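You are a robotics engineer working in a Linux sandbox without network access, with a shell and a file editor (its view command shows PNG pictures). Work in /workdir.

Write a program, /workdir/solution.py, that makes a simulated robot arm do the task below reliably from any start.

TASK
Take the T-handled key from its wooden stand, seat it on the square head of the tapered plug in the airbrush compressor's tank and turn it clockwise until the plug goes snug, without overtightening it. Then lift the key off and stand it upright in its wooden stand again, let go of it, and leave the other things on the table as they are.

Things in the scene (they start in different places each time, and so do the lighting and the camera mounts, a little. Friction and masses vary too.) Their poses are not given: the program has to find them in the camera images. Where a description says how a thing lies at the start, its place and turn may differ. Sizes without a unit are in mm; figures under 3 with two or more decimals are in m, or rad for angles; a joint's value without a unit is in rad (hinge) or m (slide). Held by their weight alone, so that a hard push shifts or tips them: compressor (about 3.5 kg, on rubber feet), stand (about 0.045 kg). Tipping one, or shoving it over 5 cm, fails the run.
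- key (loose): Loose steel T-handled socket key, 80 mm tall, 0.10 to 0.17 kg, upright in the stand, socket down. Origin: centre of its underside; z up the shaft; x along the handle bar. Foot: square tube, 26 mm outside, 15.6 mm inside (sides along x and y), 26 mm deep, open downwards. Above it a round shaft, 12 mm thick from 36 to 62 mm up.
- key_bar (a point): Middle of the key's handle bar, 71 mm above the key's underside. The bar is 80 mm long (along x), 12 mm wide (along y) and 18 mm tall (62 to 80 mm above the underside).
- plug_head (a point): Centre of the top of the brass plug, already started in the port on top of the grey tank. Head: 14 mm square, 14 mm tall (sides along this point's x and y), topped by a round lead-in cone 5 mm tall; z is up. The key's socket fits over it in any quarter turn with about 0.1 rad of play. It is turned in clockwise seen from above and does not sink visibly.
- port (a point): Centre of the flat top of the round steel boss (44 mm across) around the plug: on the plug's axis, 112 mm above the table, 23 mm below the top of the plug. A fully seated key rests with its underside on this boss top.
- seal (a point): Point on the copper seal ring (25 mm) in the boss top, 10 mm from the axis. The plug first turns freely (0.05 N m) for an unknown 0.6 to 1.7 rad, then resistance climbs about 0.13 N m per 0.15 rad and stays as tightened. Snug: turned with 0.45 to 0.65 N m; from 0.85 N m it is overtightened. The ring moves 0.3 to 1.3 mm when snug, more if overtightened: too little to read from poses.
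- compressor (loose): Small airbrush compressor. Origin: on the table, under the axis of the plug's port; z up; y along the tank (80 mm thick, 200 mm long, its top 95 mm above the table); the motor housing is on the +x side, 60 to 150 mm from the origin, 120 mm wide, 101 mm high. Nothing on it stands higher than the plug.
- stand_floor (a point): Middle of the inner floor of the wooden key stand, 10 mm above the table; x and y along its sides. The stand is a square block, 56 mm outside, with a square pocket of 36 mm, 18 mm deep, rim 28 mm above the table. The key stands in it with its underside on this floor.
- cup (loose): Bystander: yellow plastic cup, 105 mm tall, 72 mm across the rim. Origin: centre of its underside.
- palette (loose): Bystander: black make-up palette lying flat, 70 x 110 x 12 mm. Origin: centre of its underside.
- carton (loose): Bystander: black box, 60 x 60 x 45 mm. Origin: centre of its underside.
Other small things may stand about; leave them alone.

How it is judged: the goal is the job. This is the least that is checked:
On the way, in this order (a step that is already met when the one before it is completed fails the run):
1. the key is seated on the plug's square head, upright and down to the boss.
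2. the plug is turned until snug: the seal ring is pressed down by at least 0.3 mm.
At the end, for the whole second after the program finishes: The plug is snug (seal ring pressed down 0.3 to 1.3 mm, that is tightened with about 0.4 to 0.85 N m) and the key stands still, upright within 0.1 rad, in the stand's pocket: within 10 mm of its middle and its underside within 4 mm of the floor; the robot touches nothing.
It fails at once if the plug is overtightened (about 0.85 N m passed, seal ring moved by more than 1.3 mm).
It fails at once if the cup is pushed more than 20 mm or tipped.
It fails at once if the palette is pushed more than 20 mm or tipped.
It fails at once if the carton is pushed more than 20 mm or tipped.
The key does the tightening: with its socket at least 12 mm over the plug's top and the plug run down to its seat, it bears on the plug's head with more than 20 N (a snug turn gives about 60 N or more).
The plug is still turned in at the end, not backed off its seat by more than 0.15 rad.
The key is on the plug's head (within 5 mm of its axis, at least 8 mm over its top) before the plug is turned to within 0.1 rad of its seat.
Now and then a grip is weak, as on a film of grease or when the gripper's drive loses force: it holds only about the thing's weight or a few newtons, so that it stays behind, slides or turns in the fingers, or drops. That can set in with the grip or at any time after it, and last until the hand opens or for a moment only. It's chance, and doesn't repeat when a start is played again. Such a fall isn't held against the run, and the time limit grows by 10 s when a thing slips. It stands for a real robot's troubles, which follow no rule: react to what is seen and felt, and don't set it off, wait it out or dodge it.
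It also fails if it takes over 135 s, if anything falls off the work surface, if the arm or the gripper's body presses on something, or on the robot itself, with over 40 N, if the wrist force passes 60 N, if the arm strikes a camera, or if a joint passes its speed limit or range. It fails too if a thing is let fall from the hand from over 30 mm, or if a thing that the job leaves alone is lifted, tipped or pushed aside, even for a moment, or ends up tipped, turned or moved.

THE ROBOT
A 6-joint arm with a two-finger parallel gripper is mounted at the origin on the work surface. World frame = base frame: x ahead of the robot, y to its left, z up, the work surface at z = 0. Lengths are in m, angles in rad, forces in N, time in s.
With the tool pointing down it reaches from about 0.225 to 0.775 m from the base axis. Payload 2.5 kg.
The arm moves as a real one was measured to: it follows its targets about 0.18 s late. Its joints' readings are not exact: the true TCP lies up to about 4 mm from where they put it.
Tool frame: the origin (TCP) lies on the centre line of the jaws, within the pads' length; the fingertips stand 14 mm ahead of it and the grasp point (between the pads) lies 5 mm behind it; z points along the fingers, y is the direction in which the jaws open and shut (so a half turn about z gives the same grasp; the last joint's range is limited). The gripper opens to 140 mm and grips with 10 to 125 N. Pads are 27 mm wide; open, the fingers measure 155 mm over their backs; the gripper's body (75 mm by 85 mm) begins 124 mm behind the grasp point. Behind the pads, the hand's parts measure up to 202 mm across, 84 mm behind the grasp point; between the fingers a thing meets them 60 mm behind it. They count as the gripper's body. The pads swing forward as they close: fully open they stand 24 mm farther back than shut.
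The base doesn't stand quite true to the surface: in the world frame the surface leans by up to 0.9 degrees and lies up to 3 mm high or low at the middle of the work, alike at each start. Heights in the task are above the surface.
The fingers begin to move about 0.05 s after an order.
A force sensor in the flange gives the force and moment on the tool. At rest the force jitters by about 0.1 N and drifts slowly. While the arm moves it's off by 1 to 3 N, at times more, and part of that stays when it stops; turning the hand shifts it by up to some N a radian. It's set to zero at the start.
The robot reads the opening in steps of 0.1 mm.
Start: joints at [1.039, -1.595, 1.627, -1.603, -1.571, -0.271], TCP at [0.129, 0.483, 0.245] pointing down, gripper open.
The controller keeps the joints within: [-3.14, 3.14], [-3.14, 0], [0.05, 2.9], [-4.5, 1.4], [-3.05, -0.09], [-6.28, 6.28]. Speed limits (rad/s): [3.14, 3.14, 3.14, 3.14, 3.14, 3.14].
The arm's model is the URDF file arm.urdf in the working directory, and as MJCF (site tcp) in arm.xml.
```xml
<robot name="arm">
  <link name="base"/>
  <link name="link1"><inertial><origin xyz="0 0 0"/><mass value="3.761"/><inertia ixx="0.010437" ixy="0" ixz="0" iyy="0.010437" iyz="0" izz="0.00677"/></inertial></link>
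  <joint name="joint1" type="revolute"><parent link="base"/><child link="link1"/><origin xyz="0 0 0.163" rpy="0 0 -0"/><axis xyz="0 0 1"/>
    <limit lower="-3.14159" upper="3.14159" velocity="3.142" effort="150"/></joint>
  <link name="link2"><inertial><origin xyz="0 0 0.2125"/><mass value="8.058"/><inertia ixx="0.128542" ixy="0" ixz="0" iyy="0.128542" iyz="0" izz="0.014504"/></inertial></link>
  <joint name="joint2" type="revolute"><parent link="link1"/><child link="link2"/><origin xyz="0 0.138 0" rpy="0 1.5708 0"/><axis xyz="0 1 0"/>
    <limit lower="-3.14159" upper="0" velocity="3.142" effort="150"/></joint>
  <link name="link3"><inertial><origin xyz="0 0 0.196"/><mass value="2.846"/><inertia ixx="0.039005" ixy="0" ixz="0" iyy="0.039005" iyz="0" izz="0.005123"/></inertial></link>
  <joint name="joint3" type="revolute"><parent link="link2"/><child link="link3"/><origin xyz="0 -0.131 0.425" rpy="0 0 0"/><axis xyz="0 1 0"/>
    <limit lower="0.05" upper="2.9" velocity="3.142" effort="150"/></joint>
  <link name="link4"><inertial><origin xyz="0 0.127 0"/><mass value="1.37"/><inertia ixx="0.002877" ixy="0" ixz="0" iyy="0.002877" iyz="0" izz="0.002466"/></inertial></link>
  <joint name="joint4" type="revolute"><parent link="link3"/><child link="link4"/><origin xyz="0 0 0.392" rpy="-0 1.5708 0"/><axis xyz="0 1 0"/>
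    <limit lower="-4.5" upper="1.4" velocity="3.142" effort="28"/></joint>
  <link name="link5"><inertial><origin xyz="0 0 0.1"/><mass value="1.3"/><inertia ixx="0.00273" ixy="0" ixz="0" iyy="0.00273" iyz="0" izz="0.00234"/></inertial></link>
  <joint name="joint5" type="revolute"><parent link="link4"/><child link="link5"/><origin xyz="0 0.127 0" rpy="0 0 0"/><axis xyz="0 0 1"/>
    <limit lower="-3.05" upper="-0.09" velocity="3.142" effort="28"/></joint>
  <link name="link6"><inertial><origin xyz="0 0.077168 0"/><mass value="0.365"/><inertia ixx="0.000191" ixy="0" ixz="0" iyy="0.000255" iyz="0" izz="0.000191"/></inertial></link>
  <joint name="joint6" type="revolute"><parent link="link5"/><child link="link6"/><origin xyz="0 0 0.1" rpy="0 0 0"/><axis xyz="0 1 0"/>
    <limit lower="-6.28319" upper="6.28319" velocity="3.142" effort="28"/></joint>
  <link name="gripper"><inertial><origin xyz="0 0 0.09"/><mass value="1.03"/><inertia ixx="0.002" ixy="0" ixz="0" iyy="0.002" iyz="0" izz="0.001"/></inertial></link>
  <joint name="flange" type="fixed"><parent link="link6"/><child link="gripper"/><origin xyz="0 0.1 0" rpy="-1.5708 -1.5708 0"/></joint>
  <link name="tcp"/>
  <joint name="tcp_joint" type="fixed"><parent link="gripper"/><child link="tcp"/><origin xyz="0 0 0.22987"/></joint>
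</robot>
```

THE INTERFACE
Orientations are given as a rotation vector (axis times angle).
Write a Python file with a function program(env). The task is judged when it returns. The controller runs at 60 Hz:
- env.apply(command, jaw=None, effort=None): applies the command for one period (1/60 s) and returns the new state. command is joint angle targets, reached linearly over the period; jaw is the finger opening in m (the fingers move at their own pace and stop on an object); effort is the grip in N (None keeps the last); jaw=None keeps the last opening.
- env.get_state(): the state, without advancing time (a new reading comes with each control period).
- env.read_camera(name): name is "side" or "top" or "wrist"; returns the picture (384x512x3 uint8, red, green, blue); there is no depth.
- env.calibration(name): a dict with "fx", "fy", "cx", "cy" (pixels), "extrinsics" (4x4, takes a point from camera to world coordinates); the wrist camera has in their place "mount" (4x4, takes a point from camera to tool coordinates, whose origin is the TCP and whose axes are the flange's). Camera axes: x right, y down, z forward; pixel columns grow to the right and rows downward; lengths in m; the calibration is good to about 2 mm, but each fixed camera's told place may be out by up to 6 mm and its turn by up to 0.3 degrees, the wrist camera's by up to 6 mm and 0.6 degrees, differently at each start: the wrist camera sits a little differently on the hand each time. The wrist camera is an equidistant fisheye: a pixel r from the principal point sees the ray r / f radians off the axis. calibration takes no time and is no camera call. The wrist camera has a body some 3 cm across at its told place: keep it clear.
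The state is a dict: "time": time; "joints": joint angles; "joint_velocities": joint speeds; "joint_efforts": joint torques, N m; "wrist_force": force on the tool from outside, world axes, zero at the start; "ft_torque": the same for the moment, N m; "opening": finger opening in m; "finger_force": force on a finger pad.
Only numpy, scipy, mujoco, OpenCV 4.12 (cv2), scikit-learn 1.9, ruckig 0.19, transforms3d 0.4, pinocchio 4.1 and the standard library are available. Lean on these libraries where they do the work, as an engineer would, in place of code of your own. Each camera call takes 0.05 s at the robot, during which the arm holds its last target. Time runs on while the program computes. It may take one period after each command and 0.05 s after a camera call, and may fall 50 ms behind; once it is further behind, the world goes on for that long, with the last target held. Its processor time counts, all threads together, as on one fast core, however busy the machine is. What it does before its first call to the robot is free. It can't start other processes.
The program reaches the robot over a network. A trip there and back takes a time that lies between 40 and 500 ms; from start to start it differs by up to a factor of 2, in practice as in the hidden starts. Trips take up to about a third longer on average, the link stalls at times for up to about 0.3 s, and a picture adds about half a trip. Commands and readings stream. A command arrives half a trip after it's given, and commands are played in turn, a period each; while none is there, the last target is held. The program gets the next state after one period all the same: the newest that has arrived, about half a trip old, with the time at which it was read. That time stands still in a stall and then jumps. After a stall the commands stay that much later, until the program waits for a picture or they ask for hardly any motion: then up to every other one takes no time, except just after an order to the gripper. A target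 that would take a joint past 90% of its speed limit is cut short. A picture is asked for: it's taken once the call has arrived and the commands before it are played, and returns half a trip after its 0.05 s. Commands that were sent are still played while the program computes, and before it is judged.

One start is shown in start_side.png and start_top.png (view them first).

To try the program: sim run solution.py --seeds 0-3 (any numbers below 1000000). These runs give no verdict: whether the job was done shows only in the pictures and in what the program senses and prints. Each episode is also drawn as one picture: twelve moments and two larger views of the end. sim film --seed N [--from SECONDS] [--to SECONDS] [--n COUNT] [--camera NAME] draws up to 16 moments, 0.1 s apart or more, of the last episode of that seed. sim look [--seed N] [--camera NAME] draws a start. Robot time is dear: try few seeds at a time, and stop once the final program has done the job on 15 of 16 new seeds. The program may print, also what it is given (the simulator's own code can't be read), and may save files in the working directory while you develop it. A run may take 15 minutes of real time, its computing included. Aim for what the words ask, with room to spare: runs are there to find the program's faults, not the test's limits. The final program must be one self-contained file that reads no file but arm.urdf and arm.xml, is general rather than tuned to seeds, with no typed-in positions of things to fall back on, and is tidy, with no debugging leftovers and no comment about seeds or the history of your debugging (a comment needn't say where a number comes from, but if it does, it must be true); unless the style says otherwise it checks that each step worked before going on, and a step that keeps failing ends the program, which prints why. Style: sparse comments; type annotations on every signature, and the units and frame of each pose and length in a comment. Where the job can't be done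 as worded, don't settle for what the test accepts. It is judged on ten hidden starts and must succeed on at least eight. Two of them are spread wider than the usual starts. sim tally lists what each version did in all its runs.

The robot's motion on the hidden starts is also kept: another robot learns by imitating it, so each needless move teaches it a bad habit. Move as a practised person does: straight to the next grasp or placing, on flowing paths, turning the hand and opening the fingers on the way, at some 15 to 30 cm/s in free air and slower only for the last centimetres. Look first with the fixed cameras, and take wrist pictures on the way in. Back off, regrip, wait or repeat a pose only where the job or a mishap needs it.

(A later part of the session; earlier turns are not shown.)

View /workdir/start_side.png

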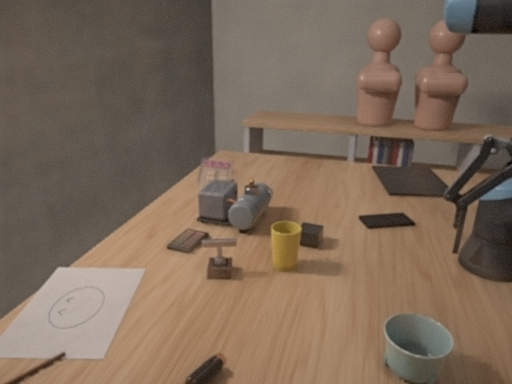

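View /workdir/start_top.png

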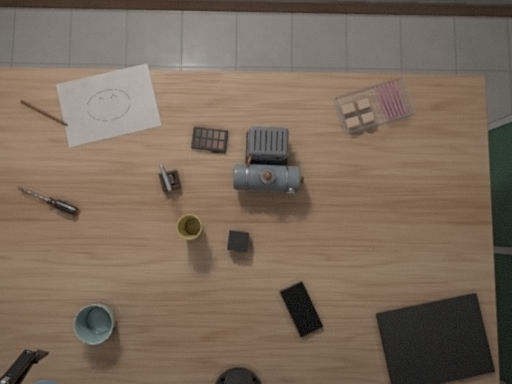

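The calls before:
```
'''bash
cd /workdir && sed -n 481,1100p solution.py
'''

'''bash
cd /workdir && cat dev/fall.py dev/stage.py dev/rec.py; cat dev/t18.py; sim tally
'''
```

```text
# ---------------------------------------------------------------- moving and feeling

def fingertips(opening: float) -> float:
    """How far (m) the fingertips stand ahead of the TCP at an opening (m); they swing on links of 0.1 m."""
    return float(np.sqrt(0.1 ** 2 - (opening / 2 - 0.005) ** 2) - 0.086)


class Arm:
    """Streams hands to the robot and keeps its recent readings."""

    def __init__(self, env: Any) -> None:
        self.env = env
        self.states = deque([env.get_state()], maxlen=60)
        self.joints = np.array(self.state["joints"])
        pose = forward(self.joints)
        self.hand = np.r_[pose[:3, 3], bearing(pose[:2, 0]), 0.0]
        self.velocity = np.zeros(5)  # of the hand, per s
        self.jaw = 0.14  # m
        self.holding = False
        self.let_go = self.hand  # the hand when the key last left it
        self.mount = env.calibration("wrist")["mount"]  # 4x4, m: wrist camera to tool frame

    @property
    def state(self) -> dict[str, Any]:
        return self.states[-1]

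    def recent(self, name: str, count: int) -> Array:
        return np.array([state[name] for state in list(self.states)[-count:]])

    def measured(self) -> Array:
        """The hand by the newest joint readings."""
        pose = forward(self.state["joints"])
        yaw = self.hand[3] + wrap(bearing(pose[:2, 1]) + np.pi / 2 - self.hand[3], 2 * np.pi)
        return np.r_[pose[:3, 3], yaw, self.hand[4]]

    def step(self, hand: Array) -> None:
        joints = inverse(hand, self.joints)
        if joints is None:
            raise Failed("the next move is out of the arm's range")
        self.velocity, self.hand, self.joints = (hand - self.hand) / TICK, hand, joints
        self.states.append(self.env.apply(joints, self.jaw, GRIP))
        if self.holding and self.state["opening"] < 0.005:
            self.holding, self.let_go, self.jaw = False, self.measured(), OPEN_JAW
            for velocity in np.linspace(self.velocity, 0, 12):
                self.step(self.hand + velocity * TICK)
            raise Mishap("the key slipped out of the fingers")

    def wait(self, seconds: float, done: Callable[[], bool] = lambda: False) -> None:
        for _ in range(round(seconds / TICK)):
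            if done():
                return
            self.step(self.hand)

    def move(self, *legs: tuple[Array, float], blend: float = 0.5) -> None:
        """Follow legs of (hand, speed in m/s), rounding corners and speed changes over `blend` s."""
        corners, times = [self.hand], [0.0]
        for hand, speed in legs:
            change = hand - corners[-1]
            times.append(times[-1] + max(np.linalg.norm(change[:3]) / speed, abs(change[3]) / TURN_RATE, abs(change[4]) / 0.8, 1e-6))
            corners.append(hand)
        window = np.hanning(round(blend / TICK) + 2)[1:-1]
        clock = np.arange(2 - len(window), times[-1] / TICK + len(window)) * TICK
        path = [np.convolve(np.interp(clock, times, axis), window / window.sum(), "valid") for axis in np.transpose(corners)]
        for hand in np.transpose(path):
            self.step(hand)

    def go_to_height(self, height: float) -> None:
        """Move the TCP a short way to a height (m, world)."""
        self.move((self.hand + up(height - self.hand[2]), 0.03), blend=0.12)

    def close(self, width: float) -> None:
        """Grip something `width` (m) thick."""
        self.jaw = 0.0
        self.wait(2.0, lambda: self.state["opening"] < width + 0.003)
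        met = self.state["time"]
        self.wait(0.5, lambda: self.state["time"] > met + 0.06)
        self.holding = True
        if abs(self.state["opening"] - width) > 0.004 or self.state["finger_force"] < 0.7 * GRIP:
            self.release(width)
            raise Mishap("the grip is not firm")

    def release(self, width: float = 0.012) -> None:
        """Let go of something `width` (m) thick."""
        self.holding, self.let_go, self.jaw = False, self.hand, max(OPEN_JAW, width + 0.02)
        self.wait(0.2)

    def picture(self, name: str, settle: float = 0.3) -> View:
        """A camera's view, posed in the world, after `settle` s for the arm to catch up with its target."""
        self.wait(settle)
        image, lens = self.env.read_camera(name).astype(np.float32), self.env.calibration(name)
        self.states.append(self.env.get_state())
        if name == "wrist":
            return View(image, lens, forward(self.state["joints"]) @ self.mount, True)
        return View(image, lens, lens["extrinsics"], False)

    def push(self, count: int = 3) -> float:
        """Upward force on the hand (N) over the last readings, with the sensor's offset still in it."""
        return float(np.median(self.recent("wrist_force", count)[:, 2]))

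    def torque(self) -> float:
        """Clockwise torque on the plug (N m): the wrist sensor, its drift taken from the last joint's effort."""
        times, first = np.unique(self.recent("time", 60), return_index=True)
        sensed, effort, speed = (self.recent(name, 60)[first, -1] for name in ("ft_torque", "joint_efforts", "joint_velocities"))
        drift = np.median(sensed - effort + WRIST_INERTIA * np.gradient(speed, times))
        return float(np.median(sensed[-3:]) - drift)

    def feel(self, lead: float, turn: float = 0.0) -> None:
        """One step, turning at `turn` (rad/s), towards `lead` (m) below the measured height.

        This bounds the force of a touch however late the readings come.
        """
        speed = np.clip((self.hand[2] - self.measured()[2] + lead) / 0.06, 0.0 if lead > PRESS_LEAD else -0.02, 0.012)
        self.step(self.hand + np.array([0, 0, -speed, turn, 0]) * TICK)

    def lower(self, expected: float, unloaded: float) -> float | None:
        """Feel down to a stop expected at a TCP height (m, world); returns the height of the stop, if any.

        `unloaded` is the push (N) in free air. An early touch is pressed on for a moment, since a
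        chamfer may still guide the way past it.
        """
        pressing = 0.0
        while (height := self.measured()[2]) > expected - DEPTH_TOLERANCE - 0.002:
            if self.push() - unloaded < TOUCH_FORCE:
                pressing = 0.0
            elif height < expected + DEPTH_TOLERANCE or (pressing := pressing + TICK) > 0.7:
                return height
            self.feel(PRESS_LEAD if pressing else FEEL_LEAD if height > expected + 0.004 else NEAR_LEAD)
        return None

    def has_room(self, hands: list[Array], opening: float, clutter: Clutter) -> bool:
        """Whether the arm can pass through the hands, with its fingers `opening` (m) apart, clear of everything."""
        side = opening / 2 + 0.01
        # Half sizes along the tool's x and y, and z; m, tool frame: pads, links, body.
        shape = [(0.013, side, 0.0), (0.013, side, -0.04), (0.02, side + 0.03, -0.07), (0.038, 0.065, -0.13), (0.038, 0.045, -0.2)]
        points = np.array([(x * a, y * b, z) for x, y, z in shape for a in (-1, 1) for b in (-1, 0, 1)])
        joints = self.joints
        for start, end in zip([self.hand] + hands, hands):
            for hand in np.linspace(start, end, 25):
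                if (joints := inverse(hand, joints)) is None or not 0.4 < joints[2] < 2.6 or abs(joints[4] + np.pi / 2) > 1.3:
                    return False
                camera = moved(forward(joints), self.mount[None, :3, 3]) - [0, 0, 0.025]
                wrist = DATA.xpos[4:7] - [0, 0, 0.07]
                parts = np.vstack([moved(tool_pose(hand), points), camera, wrist])
                if parts[12:, 2].min() < 0.008 or np.hypot(*parts.T[:2]).min() < 0.19 or clutter.hits(parts[None]).any():
                    return False
        return True


# ---------------------------------------------------------------- the job

class Job:
    def __init__(self, env: Any) -> None:
        self.arm = Arm(env)
        self.top = self.arm.picture("top", 0)
        self.port, self.stands = survey(self.top)
        self.stand = self.first_stand = self.stands[0]
        self.arm.mount, found = true_mount(self.arm.picture("wrist", 0))
        if found < 0.6:
            raise Failed("the wrist camera does not see the fingers where they should be")
        # The bar middle's shift along the tool's x (m), the key's hang below the TCP (m), its tip about the jaws' axis (rad).
        self.held = np.array([0.0, GRIP_HEIGHT, 0.0])
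        self.tightness = 0.0  # N m, the most the plug has resisted
        self.snug = False

    def over(self, place: Array, height: float, yaw: float) -> Array:
        """The hand that holds the key upright with its underside `height` (m) above a place."""
        shift, hang, tip = self.held
        offset = Rotation.from_euler("ZY", [yaw, -tip]).apply([shift, 0, BAR_MIDDLE - hang])
        return np.r_[place[:3] + [0, 0, height + BAR_MIDDLE] - offset, yaw, -tip]

    def hover(self, key: Array) -> View:
        """Bring the open hand above the place of an upright key's underside and look at it."""
        arm = self.arm
        arm.jaw = OPEN_JAW
        can_turn_on = self.snug or arm.hand[3] > -2.7
        toward = arm.hand[3] if apart(arm.let_go, key) < 0.015 and can_turn_on else bearing(key)
        above = np.r_[key[:2], key[2] + HOVER, toward + wrap(key[3] - toward, np.pi), 0]
        hands, clear = [], max(above[2], SAFE_HEIGHT)
        if apart(above, arm.hand) > 0.015 or abs(above[3] - arm.hand[3]) > 0.1:
            start = arm.hand + up(max(0.0, clear - arm.hand[2]))
            near = above + (start - above) * 0.09 / max(apart(above, start), 0.18)
            near[2] = clear
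            inmost = min(np.linspace(start, near, 20)[1:], key=lambda hand: np.hypot(*hand[:2]))
            inmost[:2] *= max(1.0, 0.3 / np.hypot(*inmost[:2]))  # keeps away from the base
            hands = [start, inmost, near]
        arm.move(*((hand, FAST) for hand in hands + [above]))
        return arm.picture("wrist")

    def look_in_stand(self, bar_yaw: float) -> Array | None:
        """The place of the key's underside, if it stands upright in the stand; also updates the stand's place."""
        view = self.hover(np.r_[self.stand[:2], self.stand[2] + STAND_FLOOR, bar_yaw])
        stand, stand_seen = fit_stand(view, self.stand, 0.022)
        key, key_seen = fit_key(view, np.r_[stand[:2], stand[2] + STAND_FLOOR, bar_yaw], 0.009)
        print("stand", stand.round(4), round(stand_seen, 2), "key", (key - stand)[:3].round(4), round(key_seen, 2))
        if stand_seen < 0.28:
            return None
        self.stand = stand
        return key if key_seen > 0.55 and apart(key, stand) < 0.009 else None

    def look_at_key(self, guess: Array) -> Array | None:
        """The place of the key's underside, if it stands upright within about 15 mm of a guess."""
        key, seen = fit_key(self.hover(guess), guess, 0.016, 0.015)
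        print("key at", (key - guess).round(4), seen)
        return key if seen > 0.5 else None

    def find_key(self) -> Array:
        """First look at the key, trying the top camera's candidates in turn."""
        for candidate in self.stands:
            self.stand = self.first_stand = candidate
            if (key := self.look_in_stand(candidate[3])) is not None:
                return key
        raise Failed("the key was not found in its stand")

    def find_key_again(self) -> Array:
        """Look where the key left the hand, then on the table around there, and stand it up if it has toppled."""
        arm, lost = self.arm, self.arm.let_go
        if apart(lost, self.port) < 0.02 and (key := self.look_at_key(np.r_[self.port[:2], self.port[2] + 0.008, lost[3]])) is not None:
            return key
        if apart(lost, self.stand) < 0.02 and (key := self.look_in_stand(lost[3])) is not None:
            return key
        height = max(arm.hand[2], raised(arm.hand)[2])
        for back in (0.13, 0.0):
            vantage = np.r_[lost[:2] - back * heading(bearing(lost)), height, bearing(lost), 0]
            vantage[:2] *= max(1.0, 0.34 / np.hypot(*vantage[:2]))
            arm.move((arm.hand + up(height - arm.hand[2]), FAST), (vantage, FAST))
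            view = arm.picture("wrist")
            stand, seen = fit_stand(view, self.stand, 0.03)
            if seen > 0.4:
                self.stand[[0, 1, 3]] = stand[[0, 1, 3]]
            clutter = Clutter(self.top, self.first_stand, self.stand)
            if (found := find_dropped(view, clutter, lost)) is not None:
                rest, place = found
                place = self.stand_up(rest, place, clutter) if rest.tilt else place + [0, 0, rest.bar_height - BAR_MIDDLE, 0]
                if (key := self.look_at_key(place)) is None:
                    raise Mishap("the key does not stand where it should")
                return key
        raise Failed("the dropped key was not found lying free on the table")

    def toppled_grip(self, rest: Rest, place: Array, lean: float) -> tuple[Array, Array]:
        """The hand that takes a toppled key's bar, leaning by `lean` (rad; negative: facing the other way), and its `held`."""
        sign = np.copysign(1, lean)
        yaw = self.arm.hand[3] + wrap(place[3] + (sign < 0) * np.pi - self.arm.hand[3], 2 * np.pi)
        offset = np.zeros(3)  # m, from the TCP to the bar's middle, along the hand's yaw and up
        if rest.crosswise:  # the pads' lowest corners go just above the table, under the bar's ends
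            corner = [np.clip(lean / 0.5, -1, 1) * 0.0135, 0, -fingertips(0.08)]
            offset = Rotation.from_euler("Y", lean).apply(corner) + [0, 0, rest.bar_height - 0.001]
        shift, _, rise = Rotation.from_euler("Y", -lean).apply(offset)
        grip = np.r_[place[:2] - offset[0] * heading(yaw), place[2] + rest.bar_height - offset[2], yaw, lean]
        return grip, np.array([shift, BAR_MIDDLE - rise, sign * rest.tilt - lean])

    def plan_stand_up(self, rest: Rest, place: Array, opening: float, clutter: Clutter) -> tuple[Array, Array]:
        """The hands that take a toppled key and set it down on a free spot: upright if there is room to lean, else as it lay."""
        xy = grid(place, 0.3, 0.01)
        taken = clutter.hits(np.dstack([xy, np.zeros(xy.shape[:2])]))
        room = np.minimum(cv2.distanceTransform((~taken).astype(np.uint8), cv2.DIST_L2, 3) * 0.01, 0.12)
        score = room - 0.1 * np.linalg.norm(xy - place[:2], axis=-1) - (abs(np.linalg.norm(xy, axis=-1) - 0.49) > 0.08)
        spot = np.r_[xy.reshape(-1, 2)[score.argmax()], place[2]]

        def is_free(*hands: Array) -> bool:
            path = [stop for hand in hands for stop in (raised(hand), hand, raised(hand))]
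            return self.arm.has_room(path[:-1], opening, clutter)

        for share, sign in product((0.5, 0.4, 0.6, 0.3), (-1, 1)):
            grip, self.held = self.toppled_grip(rest, place, sign * share * rest.tilt)
            for turn in (0, 1, -1, 2, -2, 3) if is_free(grip) else ():
                if is_free(grip, down := self.over(spot, 0, grip[3] + turn)):
                    return grip, down
        grip, _ = self.toppled_grip(rest, place, 0.0)
        for turn in (0, 1, -1, 2, -2, 3) if is_free(grip) else ():
            laid = np.r_[spot, place[3] + turn]
            if is_free(grip, down := self.toppled_grip(rest, laid, 0.0)[0], self.toppled_grip(rest, laid, -rest.tilt / 2)[0]):
                return grip, down
        raise Failed("the hand has no room to pick the toppled key up")

    def stand_up(self, rest: Rest, place: Array, clutter: Clutter) -> Array:
        """Stand a toppled key on the table; returns the place of its underside."""
        arm, width = self.arm, 0.08 if rest.crosswise else 0.012
        arm.jaw = width + 0.018
        grip, down = self.plan_stand_up(rest, place, arm.jaw, clutter)
        print("plan", grip.round(3), down.round(3), self.held)
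        arm.move((raised(grip), FAST), (grip + up(0.04), FAST), (grip + up(0.006 if rest.crosswise else 0.0), 0.08))
        arm.wait(0.4)
        if rest.crosswise and (touch := arm.lower(grip[2] - 0.003, arm.push(15))) is not None:
            print("table", touch - grip[2])
            arm.go_to_height(touch + 0.001 + (fingertips(width) - fingertips(arm.jaw)) * np.cos(grip[4]))
            arm.wait(0.2)
        arm.close(width)
        arm.move((arm.hand + up(0.03), 0.1), (raised(grip), FAST), (raised(down), FAST), (down + up(0.04), FAST), (down + up(0.014), 0.08))
        self.set_down(down[2], width)
        back = arm.hand - np.r_[0.06 * tool_pose(arm.hand)[:3, 2], 0, 0]
        arm.move((back, 0.15), (np.r_[raised(back)[:4], 0], FAST))
        if not grip[4]:
            raise Mishap("the toppled key had to be moved clear first")
        shift, hang, _ = self.held
        bar = moved(tool_pose(down), np.array([[shift, 0, hang - BAR_MIDDLE]]))[0]
        return np.r_[bar[:2], place[2], down[3] + rest.crosswise * np.pi / 2]

    def grasp(self, key: Array) -> None:
        """Take the upright key, whose underside is at a place, across its bar."""
        arm = self.arm
        self.held = np.array([0.0, GRIP_HEIGHT, 0.0])
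        grip = self.over(key, 0, arm.hand[3] + wrap(key[3] - arm.hand[3], np.pi))
        arm.move((grip + up(0.035), 0.15), (grip, 0.12), blend=0.35)
        arm.wait(0.1)
        arm.close(0.012)

    def set_down(self, height: float, width: float = 0.012) -> None:
        """Feel the key down to its support, expected at a TCP height (m, world), and let go of its `width` (m)."""
        touch = self.arm.lower(height, self.arm.push(30))
        print("set down", touch and round(touch - height, 4), self.arm.state["time"])
        if touch is not None:
            self.arm.go_to_height(touch)
        self.arm.release(width)

    def carry(self, place: Array, height: float, yaw: float, short: float) -> View:
        """Lift the key clear and bring it `height` (m) above a place, stopping `short` (m) of it to look past the key."""
        arm = self.arm
        look = self.over(place, height, yaw)
        look[:2] -= short * heading(yaw + np.clip(wrap(bearing(place[:2] - arm.hand[:2]) - yaw, 2 * np.pi), -VIEW_ANGLE, VIEW_ANGLE))
        out = arm.hand + up(max(0.07, 0.115 + self.held[1] - arm.hand[2]))
        across = out + (look - out) * 0.05 / max(apart(look, out), 0.1)
        across[2] = max(look[2], out[2])
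        arm.move((arm.hand + up(0.025), 0.1), (out, FAST), (across, FAST), (look, FAST))
        return self.look_at_hold()

    def look_at_hold(self) -> View:
        """Take a wrist picture, and update `held` if the key has slid down or tipped in the fingers."""
        view = self.arm.picture("wrist")
        held, seen = fit_held(view, self.arm.mount, self.held)
        print("held", held.round(4), seen)
        if seen > 0.35 and (held[1] > self.held[1] + 0.004 or abs(held[2] - self.held[2]) > 0.06):
            self.held = held
        return view

    def bring_to_plug(self) -> bool:
        """Bring the socket to the top of the plug, square with its head."""
        arm = self.arm
        off = wrap(bearing(self.port[:2] - arm.hand[:2]) - arm.hand[3], 2 * np.pi)
        yaw = arm.hand[3] + off - np.clip(off, -VIEW_ANGLE, VIEW_ANGLE)
        yaw = 1.1 + wrap(yaw - 1.1, 2 * np.pi)  # leaves the last joint room for the turn
        port, seen = fit_port(self.carry(self.port, PLUG_TOP + 0.03, yaw, 0.055), self.port)
        print("port", port.round(4), seen)
        if seen < 0.5:
            return False
        self.port = port
        yaw += wrap(port[3] - yaw, np.pi / 2)
        arm.move((self.over(port, PLUG_TOP + 0.016, yaw), 0.15), (self.over(port, PLUG_TOP, yaw), 0.045), blend=0.4)
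        return True

    def seat(self) -> bool:
        """Lower the key over the plug onto the boss, turning it to and fro if it catches on the head."""
        arm, unloaded = self.arm, self.arm.push(30)

        def seated_height() -> float:
            return self.over(self.port, 0, 0)[2]

        def is_caught() -> bool:
            return touch is not None and touch > seated_height() + DEPTH_TOLERANCE

        touch = arm.lower(seated_height(), unloaded)
        print("touch", touch and round(touch - seated_height(), 4), arm.state["time"])
        if is_caught():
            self.look_at_hold()
        if is_caught():
            for turn in [0.4] * 45 + [-0.4] * 280:
                if arm.measured()[2] < touch - 0.001 or abs(arm.torque()) > 0.1:
                    break
                arm.feel(PRESS_LEAD / 2, turn)
            touch = arm.lower(seated_height(), unloaded)
            self.tightness = max(self.tightness, arm.torque())
            print("touch", touch and round(touch - seated_height(), 4), arm.state["time"])
        if touch is None:
            arm.release()
            raise Mishap("the key slid up in the fingers")
        arm.go_to_height(touch + 0.0006)
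        return not is_caught()

    def tighten(self) -> None:
        """Turn clockwise, never aiming past the angle at which the torque felt so far would become snug."""
        arm = self.arm
        height = arm.hand[2] - self.over(self.port, 0, 0)[2]
        start = target = yaw = arm.hand[3]
        rate, opening = 0.0, arm.state["opening"]
        while not self.snug:
            if arm.state["opening"] > opening + 0.003 or start - yaw > 3.0:
                arm.move((self.over(self.port, height, arm.measured()[3] + UNWIND), FAST), blend=0.3)
                arm.release()
                raise Mishap("the key does not turn the plug")
            self.tightness = max(self.tightness, arm.torque())
            if self.tightness < SNUG_LEAST:
                target = min(target, arm.measured()[3] - (SNUG - self.tightness) / STIFFENING)
            elif self.tightness > SNUG + 0.09 or yaw - target < 0.005:
                arm.wait(1.5, lambda: abs(arm.recent("joint_velocities", 6)[:, -1]).max() < 0.012)
                at_rest = float(np.median(arm.recent("joint_efforts", 6)[:, -1]))  # has no drift
                print("tight", round(self.tightness, 3), round(at_rest, 3), round(start - yaw, 2), arm.state["time"])
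                self.snug, self.tightness, rate, target = at_rest > SNUG_LEAST - 0.01, max(at_rest, SNUG - 0.13), 0.0, yaw
            rate = min(rate + 3 * TICK, 0.9, (yaw - target) / 0.12)
            yaw -= rate * TICK
            arm.step(self.over(self.port, height, yaw))
        arm.move((self.over(self.port, height, yaw + UNWIND), FAST), blend=0.3)

    def put_back(self) -> Array:
        """Stand the key in its pocket; returns the place of its underside."""
        arm = self.arm
        yaws = self.stand[3] + np.arange(-6, 7) * np.pi / 2
        in_view = abs(wrap(bearing(self.stand[:2] - arm.hand[:2]) - yaws, 2 * np.pi)) < VIEW_ANGLE + 0.2
        yaw = min(yaws[in_view & (abs(yaws) < 4.7)], key=lambda yaw: abs(yaw - arm.hand[3]))
        stand, seen = fit_stand(self.carry(self.stand, 0.15, yaw, 0.07), self.stand, 0.03)
        print("stand again", (stand - self.stand).round(4), round(seen, 2))
        agrees = seen > 0.3 and apart(stand, self.stand) < 0.005
        if seen > 0.3:
            self.stand[:2] = (self.stand[:2] + stand[:2]) / 2 if agrees else stand[:2]
            yaw += wrap(stand[3] - yaw, np.pi / 2)
        slow_from = STAND_FLOOR + 0.005 if agrees and abs(self.held[1] - GRIP_HEIGHT) < 0.006 else STAND_RIM + 0.003
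        arm.move((self.over(self.stand, 0.115, yaw), 0.2), (self.over(self.stand, STAND_RIM + 0.012, yaw), 0.2),
                 (self.over(self.stand, slow_from, yaw), 0.07), blend=0.4)
        self.set_down(self.over(self.stand, STAND_FLOOR, yaw)[2])
        if (key := self.look_in_stand(yaw)) is None:
            raise Mishap("the key does not stand in its pocket")
        return key

    def is_done(self, key: Array) -> bool:
        return self.snug and apart(key, self.stand) < 0.009 and abs(key[2] - self.stand[2] - STAND_FLOOR) < 0.008

    def run(self) -> None:
        key, trouble = self.find_key(), ""
        for _ in range(ATTEMPTS):
            try:
                key = self.find_key_again() if key is None else key
                if not self.is_done(key):
                    self.grasp(key)
                    if not self.snug and (apart(key, self.port) < 0.015 or self.bring_to_plug()) and self.seat():
                        self.tighten()
                    key = self.put_back()
                if self.is_done(key):
                    print(f"Done: the plug is snug at {self.tightness:.2f} N m and the key is back in its stand.")
                    return
                trouble = "the key could not be seated on the plug"
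            except Mishap as mishap:
                key, trouble = None, str(mishap)
            print(f"Mishap at {self.arm.state['time']:.1f} s: {trouble}.")
        raise Failed(f"{ATTEMPTS} tries failed; in the last, {trouble}")


def program(env: Any) -> None:
    try:
        Job(env).run()
    except Failed as reason:
        print(f"Stopped: {reason}.")
```

```text
import sys;sys.path.insert(0,"/workdir/dev")
from stage import *
HOW=open('/workdir/dev/how').read().strip()
orig=Job.bring_to_plug
def staged(job):
    Job.bring_to_plug=orig
    a=job.arm;rng=np.random.default_rng();spot=free_spot(job,job.top);yaw=rng.uniform(-2.5,2.5);print('staged',HOW,spot,yaw)
    if HOW=='rim':
        yaw=job.stand[3]+wrap(bearing(spot-job.stand[:2])-np.pi/2-job.stand[3],np.pi/2)*0;yaw=job.stand[3]+np.round((bearing(spot-job.stand[:2])-np.pi/2-job.stand[3])/(np.pi/2))*np.pi/2
        P=np.r_[job.stand[:2]+.012*heading(yaw+np.pi/2),job.stand[2]+.028];yaw0=yaw;yaw=a.hand[3]+wrap(yaw-a.hand[3],np.pi)
        a.move((a.hand+up(.04),.1),(job.over(P,.02,yaw),.1),(job.over(P,.004,yaw),.05));a.go_to_height(a.lower(job.over(P,0,yaw)[2],a.push(30)));a.release()
        a.move((a.hand+up(.025),.1));a.move((a.hand+np.r_[.05*heading(yaw0+np.pi/2),0,0,0],.05));a.move((np.r_[a.hand[:2],.22,a.hand[3:]],.2))
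    elif HOW=='end':
        P=np.r_[spot-.03*heading(yaw),job.stand[2]];h=job.over(P,.15,yaw);l=.6
        g=np.r_[P[:2]+.058*np.sin(l)*heading(yaw),P[2]+.058*np.cos(l)+.013*np.sin(l),yaw,l]
        a.move((a.hand+up(.14),.2),(h,FAST),(g+up(.12),FAST),(g+up(.008),.1));a.go_to_height(a.lower(g[2],a.push(30)));a.release();a.wait(.5)
        a.move((a.hand+up(.1),.15),(np.r_[spot,.22,yaw,0],.2))
    else:
        P=np.r_[spot-(HOW=='flat')*.05*heading(yaw+np.pi/2),job.stand[2]]
        a.move((a.hand+up(.14),.2),(job.over(P,.15,yaw),FAST),(job.over(P,.03,yaw),.2),(job.over(P,.006,yaw),.08));job.set_down(job.over(P,0,yaw)[2]);knock(job,HOW)
    a.let_go=a.hand+np.r_[rng.normal(0,.03,2),0,0,0]
    raise Mishap('staged')
Job.bring_to_plug=staged
program=rec.program
# development only: stages a fallen key on the table
import sys;sys.path.insert(0,'/workdir/dev');sys.path.insert(0,'/workdir')
import rec,solution,pickle,time
from solution import *
def free_spot(job,top,margin=0.0):
    xy=grid(np.array([.5,0]),.45,.005);c=top.plan(xy,.03)+12;w=np.median(c.reshape(-1,3),0)
    bad=(abs(np.log(c[...,2]/c[...,0]*w[0]/w[2]))>.15)|(c[...,0]<.5*w[0])
    dist=cv2.distanceTransform((~bad).astype('u1'),cv2.DIST_L2,3)*.005
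    ok=(abs(np.linalg.norm(xy,axis=-1)-.5)<.12)&(xy[...,0]>.3)
    sc=np.minimum(dist,.13-margin)*ok-.05*np.linalg.norm(xy-job.stand[:2],axis=-1);return xy.reshape(-1,2)[sc.argmax()]
def put(job,spot,yaw):
    a=job.arm;P=np.r_[spot,job.stand[2]]
    a.move((a.hand+up(.14),.2),(job.over(P,.15,yaw),FAST),(job.over(P,.03,yaw),.2),(job.over(P,.006,yaw),.08))
    t=a.lower(job.over(P,0,yaw)[2],a.unloaded());a.go_to_height(t);job.release()
def knock(job,how):
    a=job.arm;h=a.hand.copy()
    if how=='flat':
        a.move((h+up(.025),.1));d=np.r_[heading(h[3]+np.pi/2),0,0,0];a.move((a.hand+d*.05,.06))
    if how=='end':
        d=np.r_[heading(h[3]),0,0,0];a.move((h+up(.06),.15),(h+up(.06)-d*.07,.15));a.jaw=0.;a.move((h+up(.024)-d*.07,.1));a.move((a.hand+d*.045,.06))
    a.move((np.r_[a.hand[:2],.22,a.hand[3:]],.2));a.jaw=OPEN_JAW
import sys,pickle,time,os,numpy as np
sys.path.insert(0,'/workdir')
import solution
class Rec:
    def __init__(s,env): s.env=env;s.log=[];s.pics=[];s.cal={n:env.calibration(n) for n in('top','side','wrist')};s.last=None
    def apply(s,q,jaw=None,effort=None):
        st=s.env.apply(q,jaw,effort);s.log.append((np.array(q),jaw,effort,st));return st
    def get_state(s): return s.env.get_state()
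    def calibration(s,n): return s.env.calibration(n)
    def read_camera(s,n):
        im=s.env.read_camera(n);s.pics.append(dict(name=n,im=im,st=s.env.get_state(),i=len(s.log)));return im
def program(env,make=Rec):
    r=make(env)
    try: solution.program(r)
    finally:
        f='data/run_%d.pkl'%(time.time()*100%1e8);print('LOG',f)
        g=lambda k:np.array([l[3][k] for l in r.log]);ff,op,t=g('finger_force'),g('opening'),g('time');j=np.array([l[1] for l in r.log])
        w=[i for i in range(40,len(t)-40) if j[i-40:i+1].max()==0 and .004<op[i]<.03 and ff[i]<12 and op[i-3]<.03]
        print('WEAK',[round(float(t[i]),2) for i in w if i-1 not in w],len(w))
        pickle.dump(dict(log=r.log,pics=r.pics,cal=r.cal),open(f,'wb'))
from replay import *
import solution,collections
why=collections.Counter();rng=np.random.default_rng(0);res=collections.Counter();T=[]
for f in sorted(glob.glob('data/run_21[67]*'))[-8:]:
    d=load(f);port,st=survey(d['top']);s=st[0];C=Clutter(d['top'],s,s)
    for k in range(12):
        lost=s[:2]+(port[:2]-s[:2])*rng.uniform(0,.7);p=np.r_[lost+rng.normal(0,.05,2),-.003,rng.uniform(-np.pi,np.pi)];r=RESTS[rng.choice([2,4,4])]
        if C.hits(moved(T4(p),r.edges().reshape(-1,3))[None]).any(): continue
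        j=Job.__new__(Job);a=j.arm=Arm.__new__(Arm);a.mount=d['M'];j.stand=s
        h0=np.array([.129,.483,.245,1.31,0]);q=np.array([1.039,-1.595,1.627,-1.603,-1.571,-.271]);h=np.r_[lost-.13*heading(bearing(lost)),.24,bearing(lost),0];h[:2]*=max(1,VMIN/np.hypot(*h[:2])) if (VMIN:=float(sys.argv[1])) else 1
        for x in np.vstack([np.linspace(h0,[.45,0,.24,0,0],30),np.linspace([.45,0,.24,0,0],h,30)]): q=inverse(x,q)
        a.hand,a.joints=h,q;t=time.time()
        try: g,_=j.plan_stand_up(r,p,.098 if r.crosswise else .03,C);res[r.tilt,"lean" if g[4] else "move"]+=1
        except Failed: res[r.tilt,False]+=1;print(p,r.tilt,np.hypot(*h[:2]).round(2),a.has_room([h],.098,C))
        T.append(time.time()-t)
print(res,np.max(T))
version 1, dev/cap.py: 2 runs, on seeds 0-1; peak wrist force 0 N, highest fall 0 mm, largest shift of a thing to be left alone 0 mm
version 2, dev/col.py: 1 runs, on seeds 0; peak wrist force 19 N, highest fall 0 mm, largest shift of a thing to be left alone 0 mm
version 3, dev/col.py: 3 runs, on seeds 1-3; peak wrist force 30 N, highest fall 0 mm, largest shift of a thing to be left alone 0 mm
version 4, dev/rec.py: 4 runs, on seeds 4-7; peak wrist force 56 N, highest fall 0 mm, largest shift of a thing to be left alone 0 mm
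version 5, dev/rec.py: 14 runs, on seeds 6-15; peak wrist force 60 N, highest fall 0 mm, largest shift of a thing to be left alone 0 mm
version 6, dev/col2.py: 3 runs, on seeds 16-18; peak wrist force 24 N, highest fall 0 mm, largest shift of a thing to be left alone 0 mm
version 7, dev/fall.py: 8 runs, on seeds 20-27; peak wrist force 33 N, highest fall 29 mm, largest shift of a thing to be left alone 0 mm
The program as it stands hasn't run.
```

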